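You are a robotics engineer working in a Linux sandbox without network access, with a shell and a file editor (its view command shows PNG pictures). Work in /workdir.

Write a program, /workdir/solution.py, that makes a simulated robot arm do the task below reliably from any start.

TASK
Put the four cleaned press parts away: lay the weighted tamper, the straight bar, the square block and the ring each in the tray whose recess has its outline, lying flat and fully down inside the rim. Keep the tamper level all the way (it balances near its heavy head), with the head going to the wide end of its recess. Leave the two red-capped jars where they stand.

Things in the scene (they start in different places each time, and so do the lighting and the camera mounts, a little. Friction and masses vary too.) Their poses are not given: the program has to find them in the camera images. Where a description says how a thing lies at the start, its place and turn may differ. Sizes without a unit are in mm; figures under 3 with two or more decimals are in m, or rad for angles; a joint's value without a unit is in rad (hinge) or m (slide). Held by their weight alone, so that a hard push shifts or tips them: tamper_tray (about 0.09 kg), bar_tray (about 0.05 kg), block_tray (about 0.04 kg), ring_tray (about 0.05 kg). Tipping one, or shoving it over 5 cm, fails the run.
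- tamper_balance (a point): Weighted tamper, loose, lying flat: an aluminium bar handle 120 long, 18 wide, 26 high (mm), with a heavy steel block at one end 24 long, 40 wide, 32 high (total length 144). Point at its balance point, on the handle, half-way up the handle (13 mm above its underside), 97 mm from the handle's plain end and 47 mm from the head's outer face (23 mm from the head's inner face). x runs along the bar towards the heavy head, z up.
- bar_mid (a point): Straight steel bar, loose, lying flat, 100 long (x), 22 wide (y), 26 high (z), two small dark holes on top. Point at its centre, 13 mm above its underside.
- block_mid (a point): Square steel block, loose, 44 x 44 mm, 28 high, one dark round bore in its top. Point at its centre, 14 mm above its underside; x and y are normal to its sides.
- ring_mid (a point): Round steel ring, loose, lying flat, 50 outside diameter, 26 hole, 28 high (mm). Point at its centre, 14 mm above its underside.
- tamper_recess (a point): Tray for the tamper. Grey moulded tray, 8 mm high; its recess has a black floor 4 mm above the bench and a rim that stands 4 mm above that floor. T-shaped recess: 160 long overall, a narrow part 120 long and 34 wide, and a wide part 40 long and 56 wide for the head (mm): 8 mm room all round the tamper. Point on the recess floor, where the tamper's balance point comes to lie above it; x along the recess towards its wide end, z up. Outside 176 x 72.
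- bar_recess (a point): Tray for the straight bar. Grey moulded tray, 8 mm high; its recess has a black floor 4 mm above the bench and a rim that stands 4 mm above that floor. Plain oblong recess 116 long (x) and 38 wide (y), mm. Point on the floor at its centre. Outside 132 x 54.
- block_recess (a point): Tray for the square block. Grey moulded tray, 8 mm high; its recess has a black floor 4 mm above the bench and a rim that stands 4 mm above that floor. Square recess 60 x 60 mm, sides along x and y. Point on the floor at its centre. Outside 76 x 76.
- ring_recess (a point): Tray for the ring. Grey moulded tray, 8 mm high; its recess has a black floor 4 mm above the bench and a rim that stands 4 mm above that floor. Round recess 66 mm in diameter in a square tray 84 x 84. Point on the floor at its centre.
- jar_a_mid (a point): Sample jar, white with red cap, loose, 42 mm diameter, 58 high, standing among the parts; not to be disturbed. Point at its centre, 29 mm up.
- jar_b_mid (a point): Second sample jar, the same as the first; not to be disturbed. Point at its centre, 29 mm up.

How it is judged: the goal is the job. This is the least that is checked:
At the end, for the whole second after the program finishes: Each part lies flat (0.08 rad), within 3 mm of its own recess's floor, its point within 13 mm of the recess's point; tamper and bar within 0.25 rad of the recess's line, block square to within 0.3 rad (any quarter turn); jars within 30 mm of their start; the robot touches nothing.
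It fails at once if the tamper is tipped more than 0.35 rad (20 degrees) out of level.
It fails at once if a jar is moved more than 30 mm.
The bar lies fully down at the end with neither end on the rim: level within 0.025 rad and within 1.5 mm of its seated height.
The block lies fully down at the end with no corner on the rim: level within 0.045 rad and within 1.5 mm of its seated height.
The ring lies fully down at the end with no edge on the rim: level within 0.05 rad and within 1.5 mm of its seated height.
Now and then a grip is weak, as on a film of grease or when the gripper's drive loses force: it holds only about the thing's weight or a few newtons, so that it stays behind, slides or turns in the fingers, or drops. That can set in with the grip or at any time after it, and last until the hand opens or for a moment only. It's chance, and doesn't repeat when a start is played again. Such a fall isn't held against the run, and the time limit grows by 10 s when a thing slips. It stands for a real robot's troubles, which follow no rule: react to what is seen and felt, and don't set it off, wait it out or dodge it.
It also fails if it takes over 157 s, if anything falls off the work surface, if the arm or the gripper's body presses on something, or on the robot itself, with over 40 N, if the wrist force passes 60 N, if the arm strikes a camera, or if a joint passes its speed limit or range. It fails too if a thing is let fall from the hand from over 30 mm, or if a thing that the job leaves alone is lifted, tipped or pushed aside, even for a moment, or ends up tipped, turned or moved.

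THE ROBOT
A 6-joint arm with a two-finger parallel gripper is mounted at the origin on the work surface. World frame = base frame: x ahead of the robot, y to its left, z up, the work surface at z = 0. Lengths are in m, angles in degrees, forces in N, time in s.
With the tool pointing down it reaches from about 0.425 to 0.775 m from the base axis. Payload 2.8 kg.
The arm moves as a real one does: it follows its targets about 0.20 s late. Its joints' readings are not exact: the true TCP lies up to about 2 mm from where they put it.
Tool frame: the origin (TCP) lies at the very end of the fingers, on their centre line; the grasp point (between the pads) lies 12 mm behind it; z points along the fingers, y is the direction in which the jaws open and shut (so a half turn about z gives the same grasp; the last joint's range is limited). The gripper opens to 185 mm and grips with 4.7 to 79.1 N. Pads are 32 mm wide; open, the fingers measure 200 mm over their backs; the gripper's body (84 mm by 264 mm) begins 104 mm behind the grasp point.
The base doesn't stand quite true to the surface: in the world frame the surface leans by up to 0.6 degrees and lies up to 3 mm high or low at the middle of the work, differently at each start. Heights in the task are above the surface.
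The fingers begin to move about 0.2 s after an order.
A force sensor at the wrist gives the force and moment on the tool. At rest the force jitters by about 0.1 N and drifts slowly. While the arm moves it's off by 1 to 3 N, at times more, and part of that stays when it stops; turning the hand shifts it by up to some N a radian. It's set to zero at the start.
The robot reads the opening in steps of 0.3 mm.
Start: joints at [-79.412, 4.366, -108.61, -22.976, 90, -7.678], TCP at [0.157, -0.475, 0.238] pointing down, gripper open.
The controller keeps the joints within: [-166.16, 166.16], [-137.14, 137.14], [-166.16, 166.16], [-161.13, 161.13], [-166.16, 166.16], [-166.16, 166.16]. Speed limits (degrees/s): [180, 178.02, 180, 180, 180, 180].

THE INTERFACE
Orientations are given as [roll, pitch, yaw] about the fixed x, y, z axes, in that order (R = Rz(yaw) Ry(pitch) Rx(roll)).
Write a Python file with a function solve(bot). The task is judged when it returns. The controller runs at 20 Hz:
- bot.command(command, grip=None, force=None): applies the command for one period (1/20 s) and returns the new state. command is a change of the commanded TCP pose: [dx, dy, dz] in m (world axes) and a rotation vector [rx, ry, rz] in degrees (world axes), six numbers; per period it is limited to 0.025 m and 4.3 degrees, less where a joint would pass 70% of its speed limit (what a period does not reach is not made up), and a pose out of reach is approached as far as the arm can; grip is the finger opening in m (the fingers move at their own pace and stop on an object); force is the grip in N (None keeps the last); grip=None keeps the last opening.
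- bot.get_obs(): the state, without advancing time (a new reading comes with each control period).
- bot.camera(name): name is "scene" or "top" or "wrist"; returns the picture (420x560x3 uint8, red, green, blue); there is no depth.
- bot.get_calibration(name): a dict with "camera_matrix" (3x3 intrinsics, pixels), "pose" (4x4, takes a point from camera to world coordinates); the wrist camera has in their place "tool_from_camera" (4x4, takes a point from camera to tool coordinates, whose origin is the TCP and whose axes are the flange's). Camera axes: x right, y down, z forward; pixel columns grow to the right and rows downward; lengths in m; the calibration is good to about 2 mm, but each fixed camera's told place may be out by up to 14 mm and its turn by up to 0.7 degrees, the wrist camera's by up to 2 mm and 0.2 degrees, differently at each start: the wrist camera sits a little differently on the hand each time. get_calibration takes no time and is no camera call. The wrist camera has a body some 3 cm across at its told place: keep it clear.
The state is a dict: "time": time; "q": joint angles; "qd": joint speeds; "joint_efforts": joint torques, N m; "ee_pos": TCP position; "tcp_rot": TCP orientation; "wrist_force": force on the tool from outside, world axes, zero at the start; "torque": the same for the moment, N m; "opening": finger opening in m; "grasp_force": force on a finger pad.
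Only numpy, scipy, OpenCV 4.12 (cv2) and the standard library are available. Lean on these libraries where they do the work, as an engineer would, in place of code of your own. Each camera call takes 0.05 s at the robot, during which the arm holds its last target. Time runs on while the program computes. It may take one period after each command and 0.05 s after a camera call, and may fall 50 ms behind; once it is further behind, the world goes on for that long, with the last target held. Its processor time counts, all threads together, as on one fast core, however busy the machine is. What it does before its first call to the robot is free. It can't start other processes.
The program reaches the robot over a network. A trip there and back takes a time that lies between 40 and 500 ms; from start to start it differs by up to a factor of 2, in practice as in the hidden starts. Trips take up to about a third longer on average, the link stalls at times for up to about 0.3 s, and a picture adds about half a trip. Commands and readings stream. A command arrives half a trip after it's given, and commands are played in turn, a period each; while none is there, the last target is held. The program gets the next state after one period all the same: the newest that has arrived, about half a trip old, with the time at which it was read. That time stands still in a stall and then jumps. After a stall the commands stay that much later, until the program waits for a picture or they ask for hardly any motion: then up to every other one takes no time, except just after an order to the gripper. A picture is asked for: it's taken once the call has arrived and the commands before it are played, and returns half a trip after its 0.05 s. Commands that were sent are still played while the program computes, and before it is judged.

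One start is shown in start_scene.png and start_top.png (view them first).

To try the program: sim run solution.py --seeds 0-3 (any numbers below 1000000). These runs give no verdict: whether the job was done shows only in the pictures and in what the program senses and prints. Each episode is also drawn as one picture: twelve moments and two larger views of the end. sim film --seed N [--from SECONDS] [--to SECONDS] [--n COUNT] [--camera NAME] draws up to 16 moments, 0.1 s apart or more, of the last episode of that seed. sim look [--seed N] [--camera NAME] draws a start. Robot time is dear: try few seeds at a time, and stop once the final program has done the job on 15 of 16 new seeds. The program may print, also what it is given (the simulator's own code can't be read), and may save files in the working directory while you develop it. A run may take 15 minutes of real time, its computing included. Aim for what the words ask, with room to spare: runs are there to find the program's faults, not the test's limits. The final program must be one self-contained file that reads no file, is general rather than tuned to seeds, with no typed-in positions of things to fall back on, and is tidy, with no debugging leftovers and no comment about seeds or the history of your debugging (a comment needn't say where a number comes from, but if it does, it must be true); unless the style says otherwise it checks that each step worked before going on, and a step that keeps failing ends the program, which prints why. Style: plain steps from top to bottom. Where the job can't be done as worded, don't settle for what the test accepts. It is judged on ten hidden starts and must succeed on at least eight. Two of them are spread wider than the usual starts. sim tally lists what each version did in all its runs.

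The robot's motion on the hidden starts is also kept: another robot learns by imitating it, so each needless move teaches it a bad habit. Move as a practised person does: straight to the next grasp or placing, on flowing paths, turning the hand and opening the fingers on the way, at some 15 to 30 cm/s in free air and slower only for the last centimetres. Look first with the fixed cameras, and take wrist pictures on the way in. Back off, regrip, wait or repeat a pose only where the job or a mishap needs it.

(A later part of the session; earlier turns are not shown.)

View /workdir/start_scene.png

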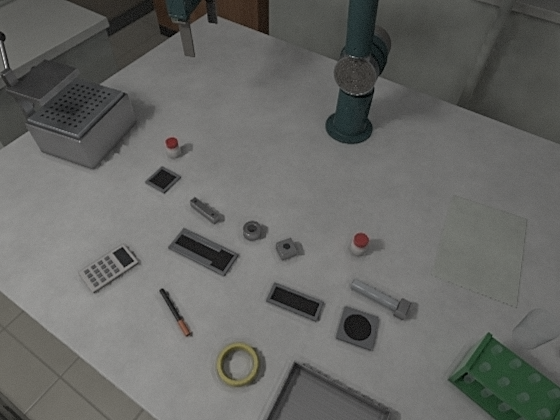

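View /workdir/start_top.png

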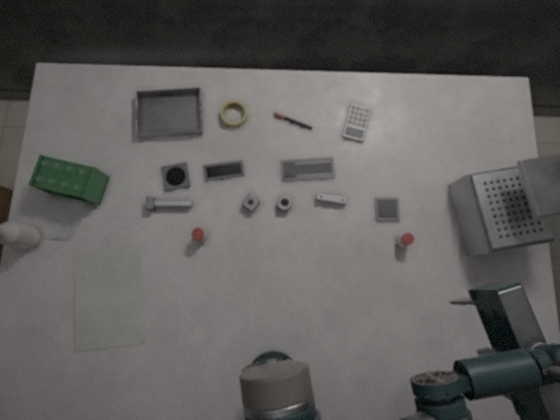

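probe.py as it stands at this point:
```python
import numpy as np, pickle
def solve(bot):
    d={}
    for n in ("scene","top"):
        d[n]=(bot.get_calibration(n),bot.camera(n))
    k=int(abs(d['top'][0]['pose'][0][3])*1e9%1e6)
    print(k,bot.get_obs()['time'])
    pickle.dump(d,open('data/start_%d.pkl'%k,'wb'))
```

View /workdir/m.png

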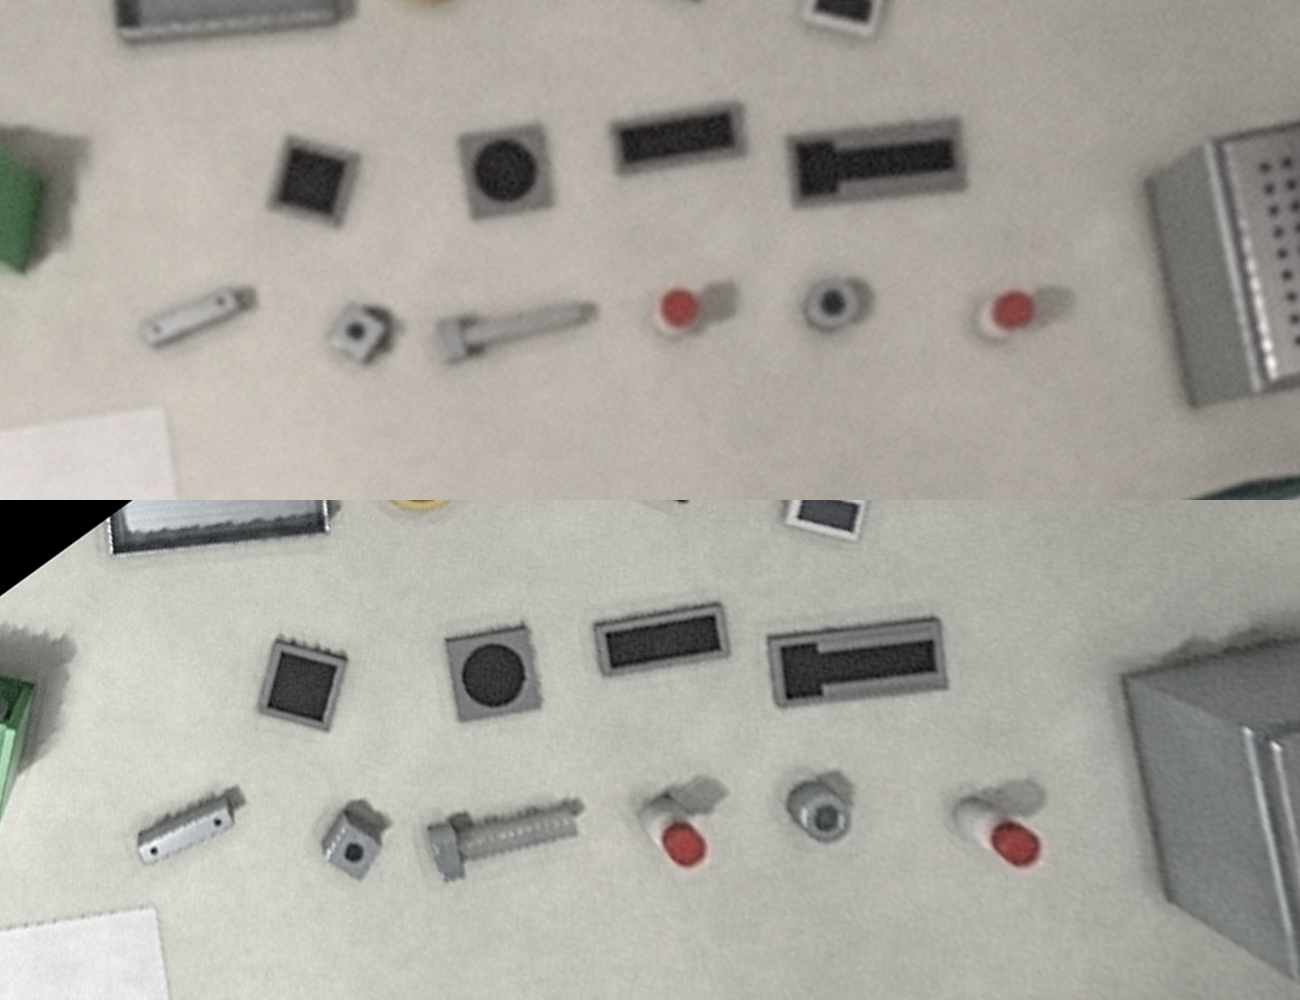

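```bash
cd /workdir; cat > probe.py <<'E'
import numpy as np, pickle
from scipy.spatial.transform import Rotation as R
def solve(bot):
    o=bot.get_obs(); p=np.array(o['ee_pos']); yaw=o['tcp_rot'][2]
    log=[];pics=[]
    def go(t,y,g,v=.2):
        nonlocal p,yaw
        t=np.array(t); n=int(max(np.linalg.norm(t-p)/v,abs(y-yaw)/45,.5)*20)
        u=np.linspace(0,1,n+1); s=np.diff(3*u**2-2*u**3); d=t-p; dy=y-yaw
        for k in s:
            o=bot.command([*(d*k),0,0,dy*k],grip=g); p=p+d*k; yaw+=dy*k; log.append((p.copy(),yaw,o))
    def pic(n=2):
        for i in range(n):
            a=bot.get_obs(); im=bot.camera('wrist'); b=bot.get_obs()
            pics.append((im,a,b,p.copy(),yaw)); print(a['time'],b['time'],np.round((a['ee_pos']-p)*1e3,1),np.round((b['ee_pos']-p)*1e3,1),np.round(b['tcp_rot'],2),np.round(b['wrist_force'],2))
    go([.495,-.23,.12],-90,.08);pic()
    go([.65,-.27,.10],-90,.03);pic()
    go([.47,.10,.10],-80,.06);pic()
    go([.468,.245,.09],-60,.08);pic()
    go([.483,.41,.09],-65,.06);pic()
    pickle.dump((log,pics,bot.get_calibration('wrist')),open('data/fly.pkl','wb'))
E
sim run probe.py --seeds 9; python3 - <<'E'
import pickle,cv2,numpy as np
log,pics,c=pickle.load(open('data/fly.pkl','rb'))
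T=[cv2.resize(p[0][:340],None,fx=1.7,fy=1.7,interpolation=cv2.INTER_CUBIC) for p in pics[1::2]+pics[:1]]
cv2.imwrite('m.png',np.vstack([np.hstack(T[k:k+2]) for k in (0,2,4)])[...,::-1])
for p,y,o in log[:62:2]: print(round(o['time'],3),p.round(4),o['ee_pos'].round(4),round(o['opening'],4),o['wrist_force'].round(2))
E
```

View /workdir/m.png

```text
seed 9: ran (11.63 s, 0.05 s of it while the program computed)
  peaks (forces smoothed over 0.04 s; joint_speed as a share of its limit): {'wrist_N': 1.57, 'joint_speed': 0.35}
  printed:
    2.0583 2.4333 [-35.2 -23.5  12.9] [-3.  -1.6  1.9] [ 1.7998e+02  1.0000e-02 -8.9800e+01] [-0.08 -0.05 -0.33]
    2.4333 2.8 [-3.  -1.6  1.9] [-0.2 -0.7  1. ] [-1.7999e+02 -1.0000e-02 -9.0030e+01] [-0.45 -0.66  0.01]
    3.6 4.0 [-86.5  21.   13.6] [-4.8  0.3  1.8] [-1.7974e+02 -1.4000e-01 -8.9970e+01] [ 0.88 -0.68 -0.43]
    4.0 4.3667 [-4.8  0.3  1.8] [ 0.1 -0.6  1.5] [-1.7992e+02 -5.0000e-02 -9.0000e+01] [-0.41 -0.47 -0.18]
    6.4167 6.8167 [ 22.8 -45.6  -0. ] [ 1.6 -3.3  0.5] [ 1.7995e+02  1.0000e-02 -8.0040e+01] [-0.23  0.21  0.03]
    6.8167 7.1833 [ 1.6 -3.3  0.5] [ 0.2 -0.8  0.7] [179.99   0.   -80.04] [-0.16 -0.6  -0.04]
    7.8583 8.2333 [  0.9 -95.2   8.3] [-0.2 -9.8  2.5] [-1.7978e+02 -3.0000e-02 -6.1400e+01] [ 0.79  1.46 -0.71]
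    8.2333 8.6583 [-0.2 -9.8  2.5] [ 0.2 -1.1  1. ] [-1.7996e+02 -1.0000e-02 -6.0090e+01] [ 0.05  0.4  -0.22]
    9.4333 9.8083 [ -7.9 -96.6   0.7] [-0.6 -9.4  0.5] [-1.7996e+02  1.0000e-02 -6.4420e+01] [ 0.22  1.04 -0.06]
    9.8083 10.1583 [-0.6 -9.4  0.5] [ 0.2 -1.2  0.9] [-180.    0.  -65.] [-0.11  0.05 -0.  ]
seed 9 drawn, picture: /workdir/pics/film_16_9.png
1 run
0.0 [ 0.1572 -0.4739  0.2375] [ 0.1566 -0.4743  0.2377] 0.1847 [0. 0. 0.]
0.05 [ 0.1614 -0.4709  0.2361] [ 0.1566 -0.4743  0.2377] 0.1847 [-0.12  0.01 -0.1 ]
0.1 [ 0.1693 -0.4652  0.2333] [ 0.1566 -0.4743  0.2377] 0.1847 [ 0.06 -0.01 -0.04]
0.242 [ 0.1806 -0.457   0.2294] [ 0.1566 -0.4743  0.2377] 0.1847 [-0.01 -0.07 -0.02]
0.333 [ 0.1949 -0.4467  0.2244] [ 0.1571 -0.4742  0.2379] 0.1831 [-0.4  -0.22 -0.3 ]
0.45 [ 0.2117 -0.4345  0.2186] [ 0.1619 -0.473   0.2389] 0.1657 [-0.79 -1.08  0.74]
0.55 [ 0.2307 -0.4208  0.212 ] [ 0.1696 -0.4669  0.2356] 0.1473 [-0.33 -0.43  0.42]
0.658 [ 0.2514 -0.4059  0.2047] [ 0.1816 -0.4578  0.2307] 0.127 [-0.45  0.06  1.01]
0.725 [ 0.2735 -0.39    0.1971] [ 0.1907 -0.4514  0.2277] 0.1145 [-0.92 -0.38 -0.28]
0.833 [ 0.2965 -0.3734  0.1891] [ 0.2079 -0.4393  0.2219] 0.0939 [-0.7  -0.37  0.79]
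0.958 [ 0.3199 -0.3564  0.1809] [ 0.2309 -0.4229  0.2142] 0.0811 [-0.12 -0.31 -0.42]
1.042 [ 0.3435 -0.3394  0.1727] [ 0.2479 -0.411   0.2098] 0.0802 [-0.67 -0.36  1.21]
1.133 [ 0.3668 -0.3226  0.1646] [ 0.2678 -0.3972  0.204 ] 0.0802 [ 0.27 -0.44 -0.  ]
1.225 [ 0.3893 -0.3063  0.1568] [ 0.2885 -0.3824  0.197 ] 0.0799 [-0.24 -0.06 -0.51]
1.342 [ 0.4108 -0.2908  0.1493] [ 0.3155 -0.3629  0.1875] 0.0799 [ 0.53 -0.33 -0.05]
1.458 [ 0.4307 -0.2765  0.1424] [ 0.3428 -0.3432  0.178 ] 0.0799 [ 0.03  0.43 -0.57]
1.517 [ 0.4486 -0.2635  0.1361] [ 0.3563 -0.3335  0.1733] 0.0799 [ 0.92 -0.15 -0.47]
1.6 [ 0.4642 -0.2522  0.1307] [ 0.3747 -0.319   0.1659] 0.0799 [ 0.26 -1.58  0.34]
1.758 [ 0.4771 -0.2429  0.1262] [ 0.4067 -0.2921  0.1513] 0.0799 [ 0.26 -1.17 -0.67]
1.858 [ 0.4868 -0.2359  0.1229] [ 0.4265 -0.2779  0.1446] 0.0799 [ 0.19 -1.13  0.3 ]
1.95 [ 0.4929 -0.2315  0.1207] [ 0.443  -0.2659  0.1389] 0.0799 [ 0.03 -1.2  -0.72]
2.058 [ 0.495 -0.23   0.12 ] [ 0.4598 -0.2535  0.1329] 0.0799 [ 0.2  -0.2  -0.13]
2.883 [ 0.5017 -0.2317  0.1191] [ 0.4949 -0.2307  0.1209] 0.0799 [-0.38 -0.56 -0.1 ]
3.008 [ 0.5192 -0.2362  0.1169] [ 0.495  -0.2306  0.1208] 0.0799 [-0.5  -0.63 -0.24]
3.092 [ 0.544  -0.2427  0.1137] [ 0.495  -0.2305  0.1208] 0.0799 [-0.42 -0.63 -0.16]
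3.208 [ 0.5725 -0.25    0.11  ] [ 0.4964 -0.2309  0.1209] 0.0799 [-1.47 -0.39 -0.35]
3.283 [ 0.601  -0.2573  0.1063] [ 0.5014 -0.2325  0.1214] 0.078 [-1.21 -0.23  0.7 ]
3.408 [ 0.6258 -0.2638  0.1031] [ 0.5184 -0.237   0.1195] 0.058 [-1.53 -0.78  0.27]
3.492 [ 0.6433 -0.2683  0.1009] [ 0.5359 -0.2417  0.1173] 0.0427 [-2.13 -0.87  0.05]
3.6 [ 0.65 -0.27  0.1 ] [ 0.5635 -0.249   0.1136] 0.0315 [-0.86 -0.68  0.29]
4.467 [ 0.6488 -0.2674  0.1   ] [ 0.6501 -0.2706  0.1012] 0.03 [-0.5  -0.54 -0.14]
```

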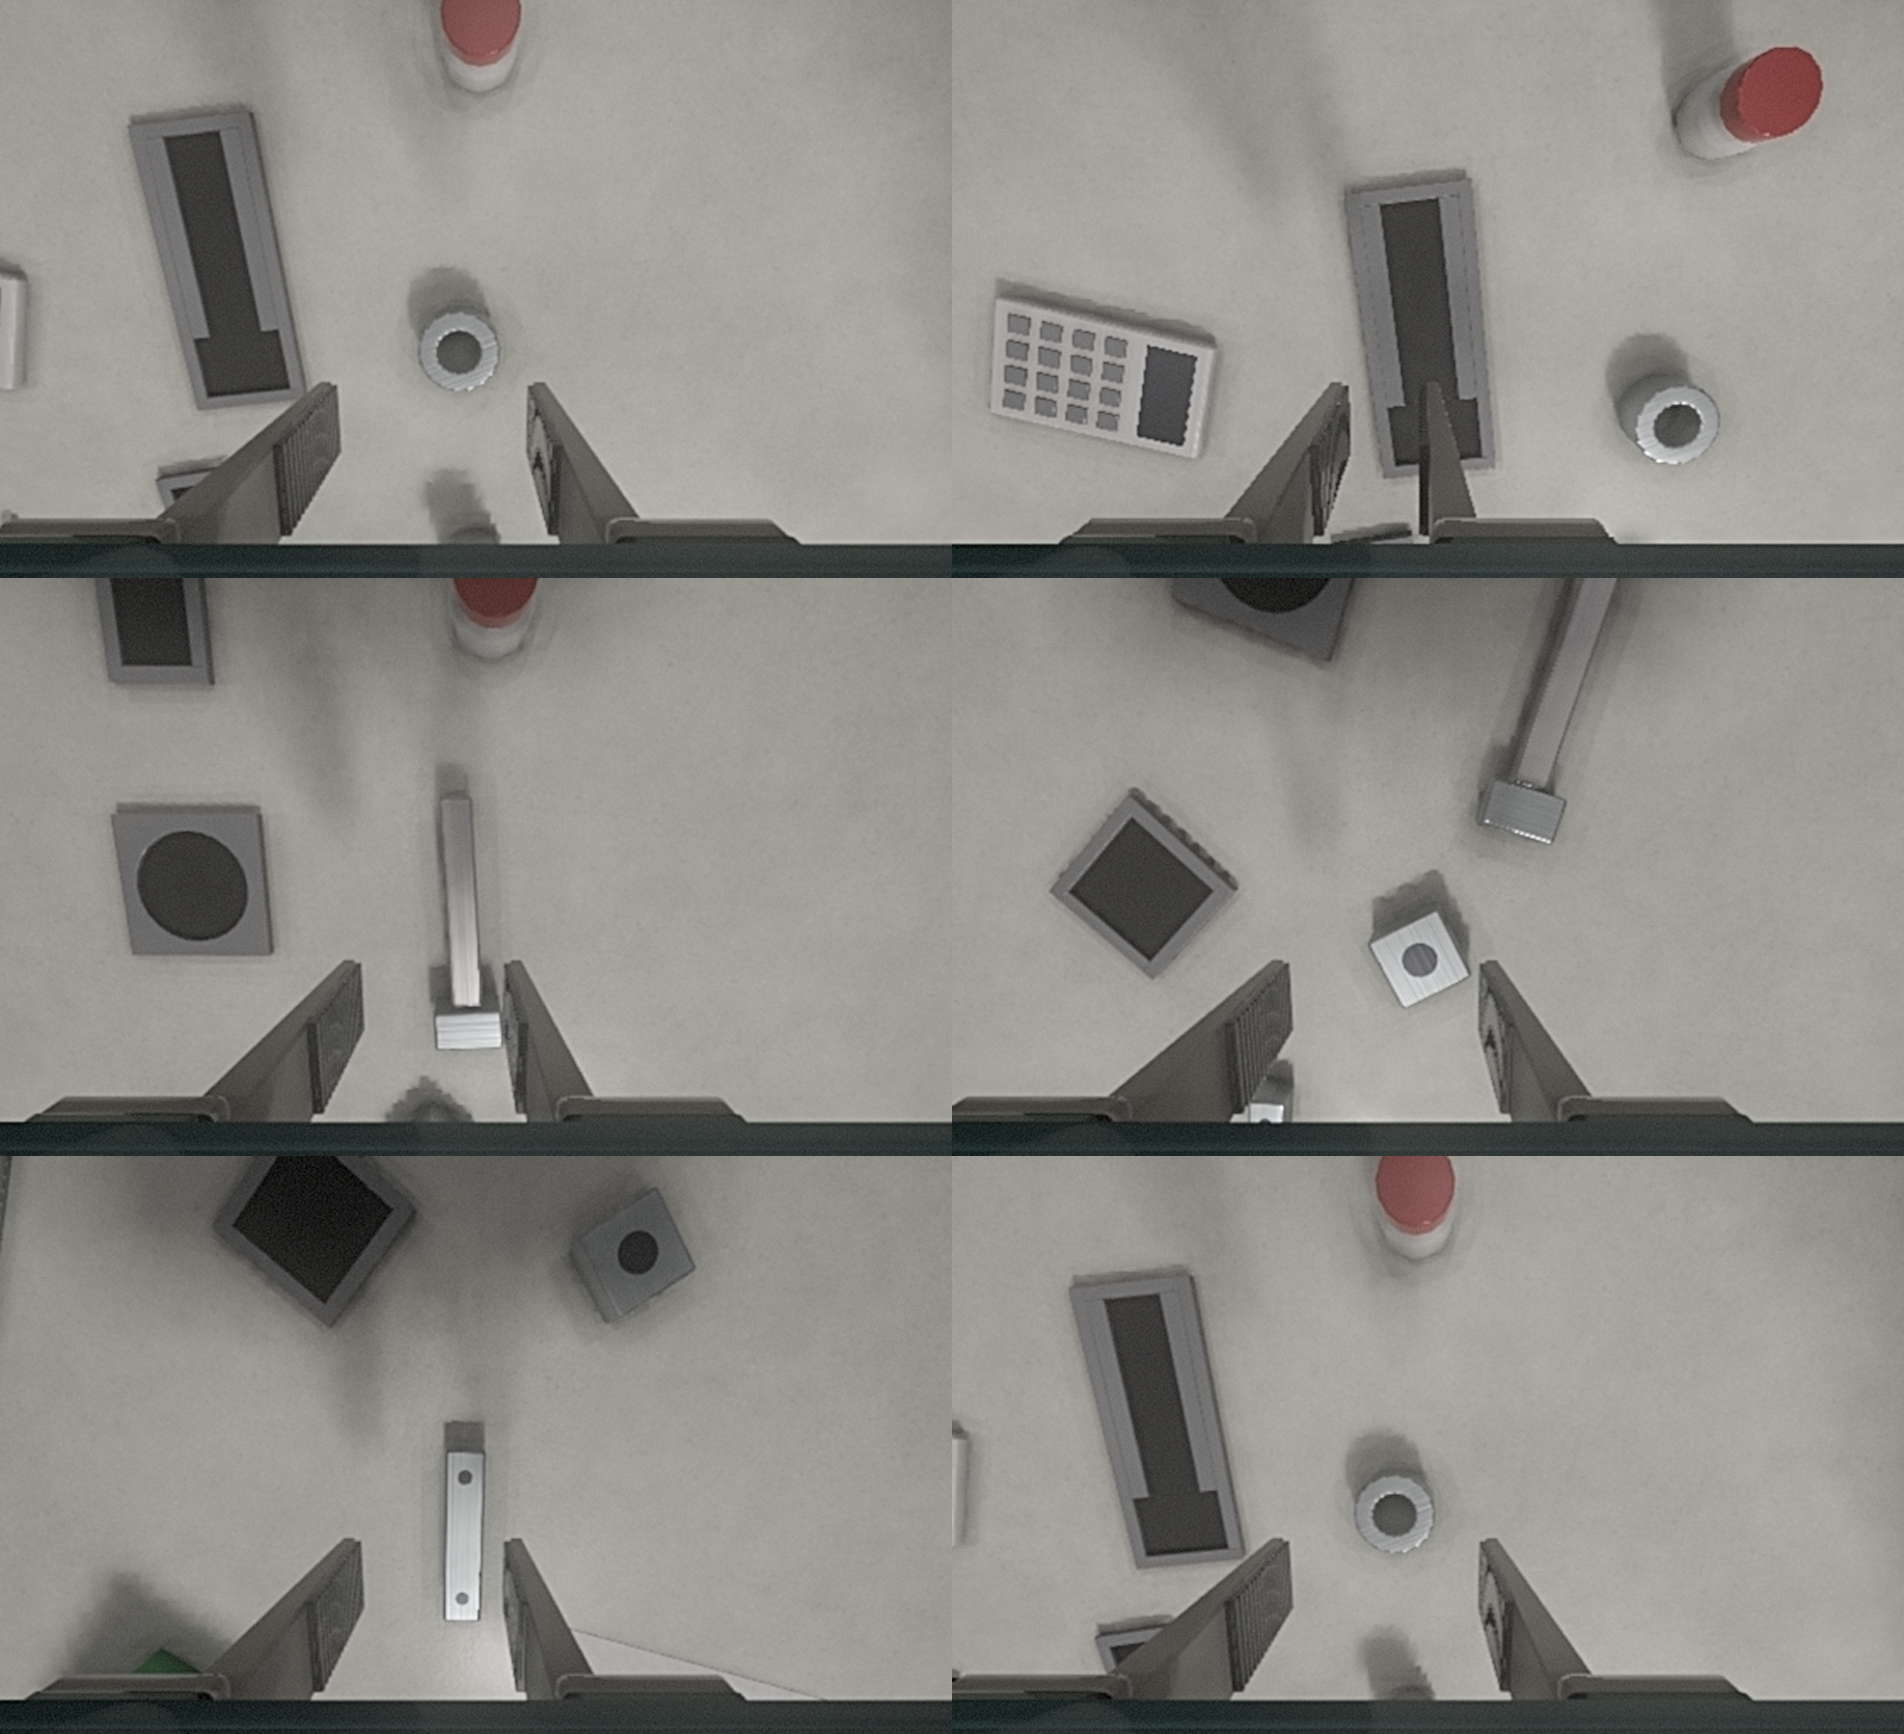

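```bash
cd /workdir; cat > p1.py <<'E'
"""Put the tamper, the bar, the block and the ring away in their trays.

The fixed cameras give a rough map of the bench. Wrist pictures taken on the way in
correct it before each grasp and each placing, and a part is set down by touch.

A thing's pose is [x, y, z of its underside, yaw, pitch] and the hand's is
[x, y, z, yaw], in metres and radians.
"""
from collections import namedtuple
from functools import cache
from itertools import combinations, product

import cv2
import numpy as np
from scipy import fft, ndimage
from scipy.optimize import least_squares
from scipy.spatial import ConvexHull, KDTree
from scipy.spatial.transform import Rotation

MM = 0.001
TURN = 2 * np.pi

# ---------------------------------------------------------------- shapes

FLOOR_HEIGHT = 4 * MM
ALWAYS, FACING, AVERTED = 0, 1, -1  # how an edge's wall must stand to the camera to be seen


def polygon(*corners):
    """Rows of x, y (mm) and outward normal along a counter-clockwise chain of corners."""
    rows = []
    for a, b in zip(np.array(corners, float), np.array(corners[1:], float)):
        length = np.linalg.norm(b - a)
        along = (b - a) / length
        for s in np.linspace(2, length - 2, round(length / 3)):
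            rows.append([*(a + s * along), along[1], -along[0]])
    return np.array(rows)


def oblong(x0, x1, width):
    y = width / 2
    return polygon((x0, -y), (x1, -y), (x1, y), (x0, y), (x0, -y))


def circle(diameter, x=0):
    angles = np.linspace(0, TURN, max(diameter, 12), endpoint=False)
    normals = np.c_[np.cos(angles), np.sin(angles)]
    return np.c_[normals * diameter / 2 + [x, 0], normals]


def solid(outline, height):
    return [(outline, height, ALWAYS), (outline, 0, FACING)]


def moulding(outside, recess):
    recess = recess * [1, 1, -1, -1]
    return [(outside, 8, AVERTED), (outside, 0, FACING), (recess, 8, AVERTED), (recess, 4, FACING)]


def rotation(pose):
    return cv2.Rodrigues(np.array([0, 0, pose[3]]))[0] @ cv2.Rodrigues(np.array([0, pose[4], 0]))[0]


def placed(points, pose):
    return points @ rotation(pose).T + pose[:3]


def wrap(angle, period=TURN):
    return (angle + period / 2) % period - period / 2


class Shape:
    """The edges of a thing as points with normals. It looks the same `folds` times a turn."""

    def __init__(self, edges, folds, grip_width=0):
        self.points = np.vstack([np.c_[line[:, :2], np.full(len(line), z)] for line, z, _ in edges]) * MM
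        self.normals = np.vstack([np.c_[line[:, 2:], np.zeros(len(line))] for line, _, _ in edges])
        self.seen_when = np.concatenate([np.full(len(line), when) for line, _, when in edges])
        self.upper = self.seen_when != FACING
        self.face_height = np.median(self.points[self.upper, 2])
        self.height = self.points[:, 2].max()
        self.period = TURN / folds
        self.grip_width = grip_width * MM

    def footprint(self, pose):
        return placed(self.points[self.upper], pose)[:, :2]


PARTS = {
    "tamper": Shape(solid(polygon((23, 9), (-97, 9), (-97, -9), (23, -9)), 26)
                    + solid(oblong(23, 47, 40), 32), 1, 18),
    "bar": Shape(solid(oblong(-50, 50, 22), 26)
                 + [(circle(8, x), 26, ALWAYS) for x in (-36, 36)], 2, 22),
    "block": Shape(solid(oblong(-22, 22, 44), 28) + [(circle(20), 28, ALWAYS)], 4, 44),
    "ring": Shape(solid(circle(50), 28) + [(circle(26), 28, ALWAYS)], 360, 50),
}
TRAYS = {
    "tamper tray": Shape(moulding(oblong(-113, 63, 72), polygon(
        (-105, -17), (15, -17), (15, -28), (55, -28), (55, 28), (15, 28), (15, 17), (-105, 17),
        (-105, -17))), 1),
    "bar tray": Shape(moulding(oblong(-66, 66, 54), oblong(-58, 58, 38)), 2),
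    "block tray": Shape(moulding(oblong(-38, 38, 76), oblong(-30, 30, 60)), 4),
    "ring tray": Shape(moulding(oblong(-42, 42, 84), circle(66)), 4),
}
JAR = Shape(solid(circle(42), 58), 360)
JARS = {"jar a": JAR, "jar b": JAR}
SHAPES = PARTS | TRAYS | JARS


# ---------------------------------------------------------------- seeing

Match = namedtuple("Match", "score pose")
ON_KNOWN_LEVEL = np.array([0.05, 0.05, 1e-5, 0.5, 1e-5])  # how far a fit may change a pose
ON_ANY_LEVEL = np.array([0.05, 0.05, 0.01, 0.5, 1e-5])
ANY_TILT = np.array([0.05, 0.05, 0.01, 0.5, 0.05])


def sample(image, pixels):
    pixels = np.float32(pixels)
    return cv2.remap(image, pixels.reshape(len(pixels), -1, 2), None, cv2.INTER_LINEAR).reshape(pixels.shape[:-1])


def edge_field(image, weak):
    """Edges as complex numbers of doubled angle, so that it is all one which side is darker."""
    gradient = (cv2.Scharr(image, cv2.CV_32F, 1, 0) + 1j * cv2.Scharr(image, cv2.CV_32F, 0, 1)) / 32
    size = np.abs(gradient) + 1e-6
    return gradient ** 2 / (size * (size + weak))


class View:
    """A picture, where it was taken from, and which of its pixels are not hidden."""

    def __init__(self, picture, camera_matrix, camera_pose):
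        self.picture = picture
        self.grey = cv2.GaussianBlur(np.sqrt(picture.mean(axis=2, dtype=np.float32) + 10), None, 0.7)
        self.clear = np.ones(self.grey.shape, np.float32)
        self.projection = np.array(camera_matrix) @ np.linalg.inv(camera_pose)[:3]
        self.eye = np.array(camera_pose)[:3, 3]

    def pixels(self, points):
        p = points @ self.projection[:, :3].T + self.projection[:, 3]
        return p[:, :2] / p[:, 2:]

    def from_level(self, z, corner=(0, 0), cell=1):
        """Homography from a level grid at height z into the picture."""
        return self.projection @ [[cell, 0, corner[0]], [0, cell, corner[1]], [0, 0, z], [0, 0, 1]]

    def hide(self, points):
        hull = cv2.convexHull(np.int32(self.pixels(points).round()))
        cv2.fillConvexPoly(self.clear, hull, 0)
        cv2.polylines(self.clear, [hull], True, 0, 3)


def search(views, shape, z, corner, size, cell, yaws, allowed, slack=0.0, count=1):
    """The best poses on a grid for the shape's upper outline. Views may differ by `slack`."""
    spectra = []
    for view in views:
        warp = view.from_level(z + shape.face_height, corner, cell)
        grey, clear = (cv2.warpPerspective(image, warp, size, flags=cv2.INTER_LINEAR | cv2.WARP_INVERSE_MAP)
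                       for image in (view.grey, view.clear))
        spectra.append(fft.fft2(edge_field(grey, 0.12) * (cv2.erode(clear, None) > 0.99)))
    best, best_yaw = np.zeros((2, size[1], size[0]), np.float32)
    spread = np.ones((2 * round(slack / cell) + 1,) * 2, np.uint8)
    for yaw in yaws:
        points = (shape.points[shape.upper] @ [1, 1j, 0]) * np.exp(1j * yaw) / cell
        normals = (shape.normals[shape.upper] @ [1, 1j, 0]) * np.exp(1j * yaw)
        template = np.zeros(best.shape, np.complex64)
        np.add.at(template, (np.int32(points.imag.round()), np.int32(points.real.round())),
                  normals ** 2 / len(points))
        template = fft.fft2(template).conj()
        first, *others = (fft.ifft2(spectrum * template).real for spectrum in spectra)
        score = sum((cv2.dilate(other, spread) for other in others), first) / len(views)
        best_yaw[score > best] = yaw
        best = np.maximum(best, score)
    rows, columns = np.nonzero((best == cv2.dilate(best, np.ones((5, 5)))) & (best > 0))
    xy = np.c_[columns, rows] * cell + corner
    scores = best[rows, columns] * allowed(xy)
    return [Match(scores[i], np.array([*xy[i], z, best_yaw[rows[i], columns[i]], 0]))
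            for i in np.argsort(-scores)[:count] if scores[i] > 0]


def visible_edges(view, shape, pose):
    """The shape's points that the view can see, their pixels and their normals in the picture."""
    points, normals = placed(shape.points, pose), shape.normals @ rotation(pose).T
    facing = np.sign(np.sum(normals * (view.eye - points), axis=1))
    pixels = view.pixels(points)
    across = (view.pixels(points + MM * np.cross(normals, rotation(pose)[:, 2])) - pixels) @ [[0, 1], [-1, 0]]
    across /= np.linalg.norm(across, axis=1, keepdims=True)
    seen = (shape.seen_when * facing >= 0) & (sample(view.clear, pixels) > 0.99)
    return shape.points[seen], pixels[seen], across[seen]


def fit(view, shape, start, freedom):
    """Pull the shape's edges on to the picture's. The score, up to 1, says how well they agree."""
    change = np.zeros(5)
    for reach in (3, 2, 1.5):
        points, pixels, across = visible_edges(view, shape, start + change * freedom)
        if len(points) < 20:
            return Match(0.0, start)
        steps = np.linspace(-reach, reach, 25)
        line = pixels[:, None] + steps[:, None] * across[:, None]
        slope = np.abs(sample(view.grey, line + 0.7 * across[:, None])
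                       - sample(view.grey, line - 0.7 * across[:, None]))
        slope *= np.exp(-0.5 * (steps / reach) ** 2)
        found = line[np.arange(len(line)), slope.argmax(axis=1)]
        weight = 2 * slope.max(axis=1) / (slope.max(axis=1) + 0.3)

        def misses(c):
            offset = view.pixels(placed(points, start + c * freedom)) - found
            return np.concatenate([weight * np.sum(offset * across, axis=1), c])

        change = least_squares(misses, change, loss="soft_l1", max_nfev=4).x
    pose = start + change * freedom
    return Match(agreement(view, shape, pose), pose)


def agreement(view, shape, pose):
    _, pixels, across = visible_edges(view, shape, pose)
    if len(pixels) < 20:
        return 0.0
    over, along = (np.abs(sample(view.grey, pixels + d) - sample(view.grey, pixels - d))
                   for d in (across, across @ [[0, 1], [-1, 0]]))
    return float(np.mean((over - along) / (over + along + 0.2)))


def covers(name, pose, xy, margin=0.0):
    """Which of the points lie within the thing's convex outline, widened by the margin."""
    sides = ConvexHull(SHAPES[name].footprint(pose)).equations
    return (np.atleast_2d(xy) @ sides[:, :2].T + sides[:, 2]).max(axis=1) < margin


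# ---------------------------------------------------------------- the map from the fixed cameras

NEAREST, FARTHEST = 0.425, 0.775  # the arm's reach


class Mishap(Exception):
    """A step did not work."""


def fixed_views(bot):
    calibrations = {name: bot.get_calibration(name) for name in ("top", "scene")}
    return [View(bot.camera(name), c["camera_matrix"], c["pose"]) for name, c in calibrations.items()]


def within_reach(xy):
    radius = np.linalg.norm(xy, axis=-1)
    return (radius > NEAREST - 0.05) & (radius < FARTHEST + 0.02)


def red_caps(view):
    """Where the two largest red patches within reach stand, from right to left."""
    red, green, blue = cv2.split(cv2.GaussianBlur(np.float32(view.picture), None, 1))
    mask = (red > 1.25 * green + 5) & (np.abs(green - blue) < 0.35 * (red - green))
    _, _, stats, centres = cv2.connectedComponentsWithStats(np.uint8(mask))
    xy = cv2.perspectiveTransform(centres[None], np.linalg.inv(view.from_level(JAR.height - 4 * MM)))[0]
    caps = [xy[i] for i in 1 + np.argsort(-stats[1:, cv2.CC_STAT_AREA]) if within_reach(xy[i])][:2]
    if len(caps) < 2:
        raise Mishap("the two jars are not both in sight")
    return np.array(caps)


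def candidates(views, name, slack, count, allowed=within_reach):
    """Likely places of a thing anywhere in reach, each as one Match per view."""
    shape = SHAPES[name]
    yaws = np.arange(0, shape.period, np.radians(6))
    found = []
    for _, pose in search(views, shape, 0, (0.2, -0.72), (216, 480), 3 * MM, yaws, allowed, slack, count):
        starts = [search([view], shape, 0, pose[:2] - 0.16, (128, 128), 2.5 * MM, [pose[3]],
                         lambda xy: np.abs(xy - pose[:2]).max(axis=1) < slack + 2 * MM) for view in views[1:]]
        starts = [pose] + [start[0].pose if start else pose for start in starts]
        found.append([fit(view, shape, start, ON_KNOWN_LEVEL) for view, start in zip(views, starts)])
    if not found:
        raise Mishap(f"the {name} is not in sight")
    return found


def mean_match(matches):
    scores, poses = zip(*matches)
    return Match(np.mean(scores), np.mean(poses, axis=0))


def assign(options):
    """One candidate for each thing: the best set in which no two claim the same place."""
    means = {(name, i): mean_match(matches) for name in options for i, matches in enumerate(options[name])}
    centres = np.array([match.pose[:2] for match in means.values()])
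    claims = {key: dict(zip(means, covers(key[0], match.pose, centres, 15 * MM))) for key, match in means.items()}

    def worth(choice):
        clashes = sum(claims[a][b] or claims[b][a] for a, b in combinations(choice, 2))
        return sum(means[key].score for key in choice) - clashes

    choices = product(*([key for key in means if key[0] == name] for name in options))
    return {name: options[name][i] for name, i in max(choices, key=worth)}


def survey(views):
    """Rough poses of all things. Trays and jars first bring the two cameras into agreement."""
    trays = assign({name: candidates(views, name, 40 * MM, 3) for name in TRAYS})
    caps = [red_caps(view) for view in views]
    caps[1] = min(caps[1], caps[1][::-1], key=lambda pair: np.linalg.norm(pair - caps[0]))
    poses = {name: mean_match(matches).pose for name, matches in trays.items()}
    poses |= {name: np.array([*xy, 0, 0, 0]) for name, xy in zip(JARS, np.mean(caps, axis=0))}
    agreed = np.array([pose[:2] for pose in poses.values()])
    for i, view in enumerate(views):
        seen = np.vstack([[matches[i].pose[:2] for matches in trays.values()], caps[i]])
        correction = np.eye(4)
        correction[:2, [0, 1, 3]] = cv2.estimateAffinePartial2D(agreed, seen)[0]
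        view.projection = view.projection @ correction

    def vacant(xy):
        return within_reach(xy) & ~np.any([covers(name, pose, xy, 10 * MM) for name, pose in poses.items()], axis=0)

    parts = assign({name: candidates(views, name, 3 * MM, 4, vacant) for name in PARTS})
    return poses | {name: mean_match(matches).pose for name, matches in parts.items()}
E
cat > t1.py <<'E'
import os;os.environ['OPENBLAS_NUM_THREADS']='1'
import pickle,time,sys,cv2,numpy as np
import p1 as S
cv2.setNumThreads(1)
oa=S.assign
def a(o):
    r=oa(o)
    for n in o:
        p=S.mean_match(r[n]).pose
        alt=[S.mean_match(m).score for m in o[n] if np.linalg.norm(S.mean_match(m).pose[:2]-p[:2])>.015]
        print('%s %.2f/%.2f(%.2f) d%.0f,%.0f'%(n[:3],r[n][0].score,r[n][1].score,max(alt+[0]),1e3*np.linalg.norm(r[n][0].pose[:2]-r[n][1].pose[:2]),np.degrees(r[n][0].pose[3]-r[n][1].pose[3])),end=' | ')
    print()
    return r
S.assign=a
R=[]
for s in range(14):
    d=pickle.load(open(f'data/s{s}.pkl','rb'))
    t=time.process_time()
    V=[S.View(d[n][1],d[n][0]['camera_matrix'],d[n][0]['pose']) for n in('top','scene')]
    P=S.survey(V); print(s,round(time.process_time()-t,2))
    v=V[0]; im=cv2.resize(v.picture,None,fx=2,fy=2,interpolation=cv2.INTER_CUBIC)
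    for n,p in P.items():
        sh=S.SHAPES[n]
        for u in v.pixels(S.placed(sh.points[sh.upper],p)): im[int(u[1]*2+1),int(u[0]*2+1)]={'ta':(255,255,0),'ba':(0,255,0),'bl':(0,255,255),'ri':(255,0,255),'ja':(255,255,255)}[n[:2]]
    R.append(im[270:560,230:900])
cv2.imwrite('m.png',np.vstack([np.hstack((R+[R[0]*0])[k:k+3]) for k in range(0,14,3)])[...,::-1])
E
python3 t1.py
```

View /workdir/m.png

```text
tam 0.71/0.65(0.54) d25,-1 | bar 0.76/0.72(0.48) d24,-1 | blo 0.72/0.64(0.46) d29,-0 | rin 0.74/0.69(0.55) d27,-0 | 
tam 0.50/0.31(0.38) d3,-1 | bar 0.44/0.43(0.36) d2,-1 | blo 0.50/0.45(0.24) d1,-1 | rin 0.46/0.52(0.38) d2,6 | 
0 2.73
tam 0.75/0.72(0.60) d26,-0 | bar 0.78/0.70(0.46) d26,0 | blo 0.74/0.72(0.53) d26,-0 | rin 0.80/0.74(0.55) d26,-0 | 
tam 0.32/0.49(0.34) d8,2 | bar 0.50/0.49(0.36) d5,-0 | blo 0.53/0.52(0.34) d0,0 | rin 0.51/0.59(0.43) d5,2 | 
1 2.4
tam 0.75/0.77(0.62) d24,-1 | bar 0.75/0.78(0.45) d21,-0 | blo 0.73/0.75(0.54) d21,-0 | rin 0.77/0.81(0.56) d28,-1 | 
tam 0.35/0.47(0.37) d2,-0 | bar 0.45/0.55(0.41) d3,-1 | blo 0.49/0.45(0.30) d2,-4 | rin 0.51/0.64(0.45) d2,-1 | 
2 2.87
tam 0.71/0.76(0.60) d14,-0 | bar 0.73/0.78(0.51) d12,0 | blo 0.70/0.74(0.45) d11,-0 | rin 0.73/0.79(0.57) d16,0 | 
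tam 0.51/0.39(0.38) d5,-2 | bar 0.39/0.53(0.45) d1,-2 | blo 0.52/0.64(0.38) d1,3 | rin 0.46/0.53(0.43) d4,8 | 
3 1.87
tam 0.72/0.69(0.56) d12,-1 | bar 0.75/0.69(0.41) d4,-1 | blo 0.71/0.68(0.45) d3,-1 | rin 0.74/0.73(0.54) d9,-0 | 
tam 0.41/0.42(0.38) d3,1 | bar 0.45/0.55(0.36) d0,-2 | blo 0.39/0.67(0.38) d1,1 | rin 0.53/0.57(0.44) d2,-7 | 
4 2.26
tam 0.75/0.73(0.59) d3,-1 | bar 0.76/0.73(0.44) d12,-1 | blo 0.74/0.73(0.46) d14,-1 | rin 0.76/0.78(0.58) d8,-1 | 
tam 0.39/0.47(0.36) d4,-1 | bar 0.53/0.56(0.43) d2,-1 | blo 0.31/0.55(0.36) d5,-7 | rin 0.53/0.57(0.43) d3,-5 | 
5 1.85
tam 0.69/0.71(0.55) d12,-0 | bar 0.70/0.70(0.46) d11,-1 | blo 0.71/0.62(0.46) d10,-1 | rin 0.74/0.77(0.53) d12,-0 | 
tam 0.48/0.32(0.39) d7,-6 | bar 0.29/0.54(0.37) d5,0 | blo 0.31/0.65(0.34) d3,-1 | rin 0.48/0.68(0.39) d3,9 | 
6 2.1
tam 0.71/0.74(0.57) d15,1 | bar 0.72/0.75(0.47) d14,1 | blo 0.72/0.73(0.44) d17,0 | rin 0.72/0.78(0.56) d14,0 | 
tam 0.44/0.40(0.39) d11,-1 | bar 0.47/0.57(0.46) d5,0 | blo 0.50/0.48(0.30) d5,1 | rin 0.26/0.53(0.39) d2,21 | 
7 1.89
tam 0.73/0.60(0.52) d12,1 | bar 0.76/0.63(0.52) d11,0 | blo 0.74/0.66(0.45) d12,-0 | rin 0.76/0.72(0.55) d12,-0 | 
Traceback (most recent call last):
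  File "/workdir/t1.py", line 20, in <module>
    P=S.survey(V); print(s,round(time.process_time()-t,2))
  File "/workdir/p1.py", line 300, in survey
    caps = [red_caps(view) for view in views]
            ~~~~~~~~^^^^^^
  File "/workdir/p1.py", line 259, in red_caps
    raise Mishap("the two jars are not both in sight")
p1.Mishap: the two jars are not both in sight
```

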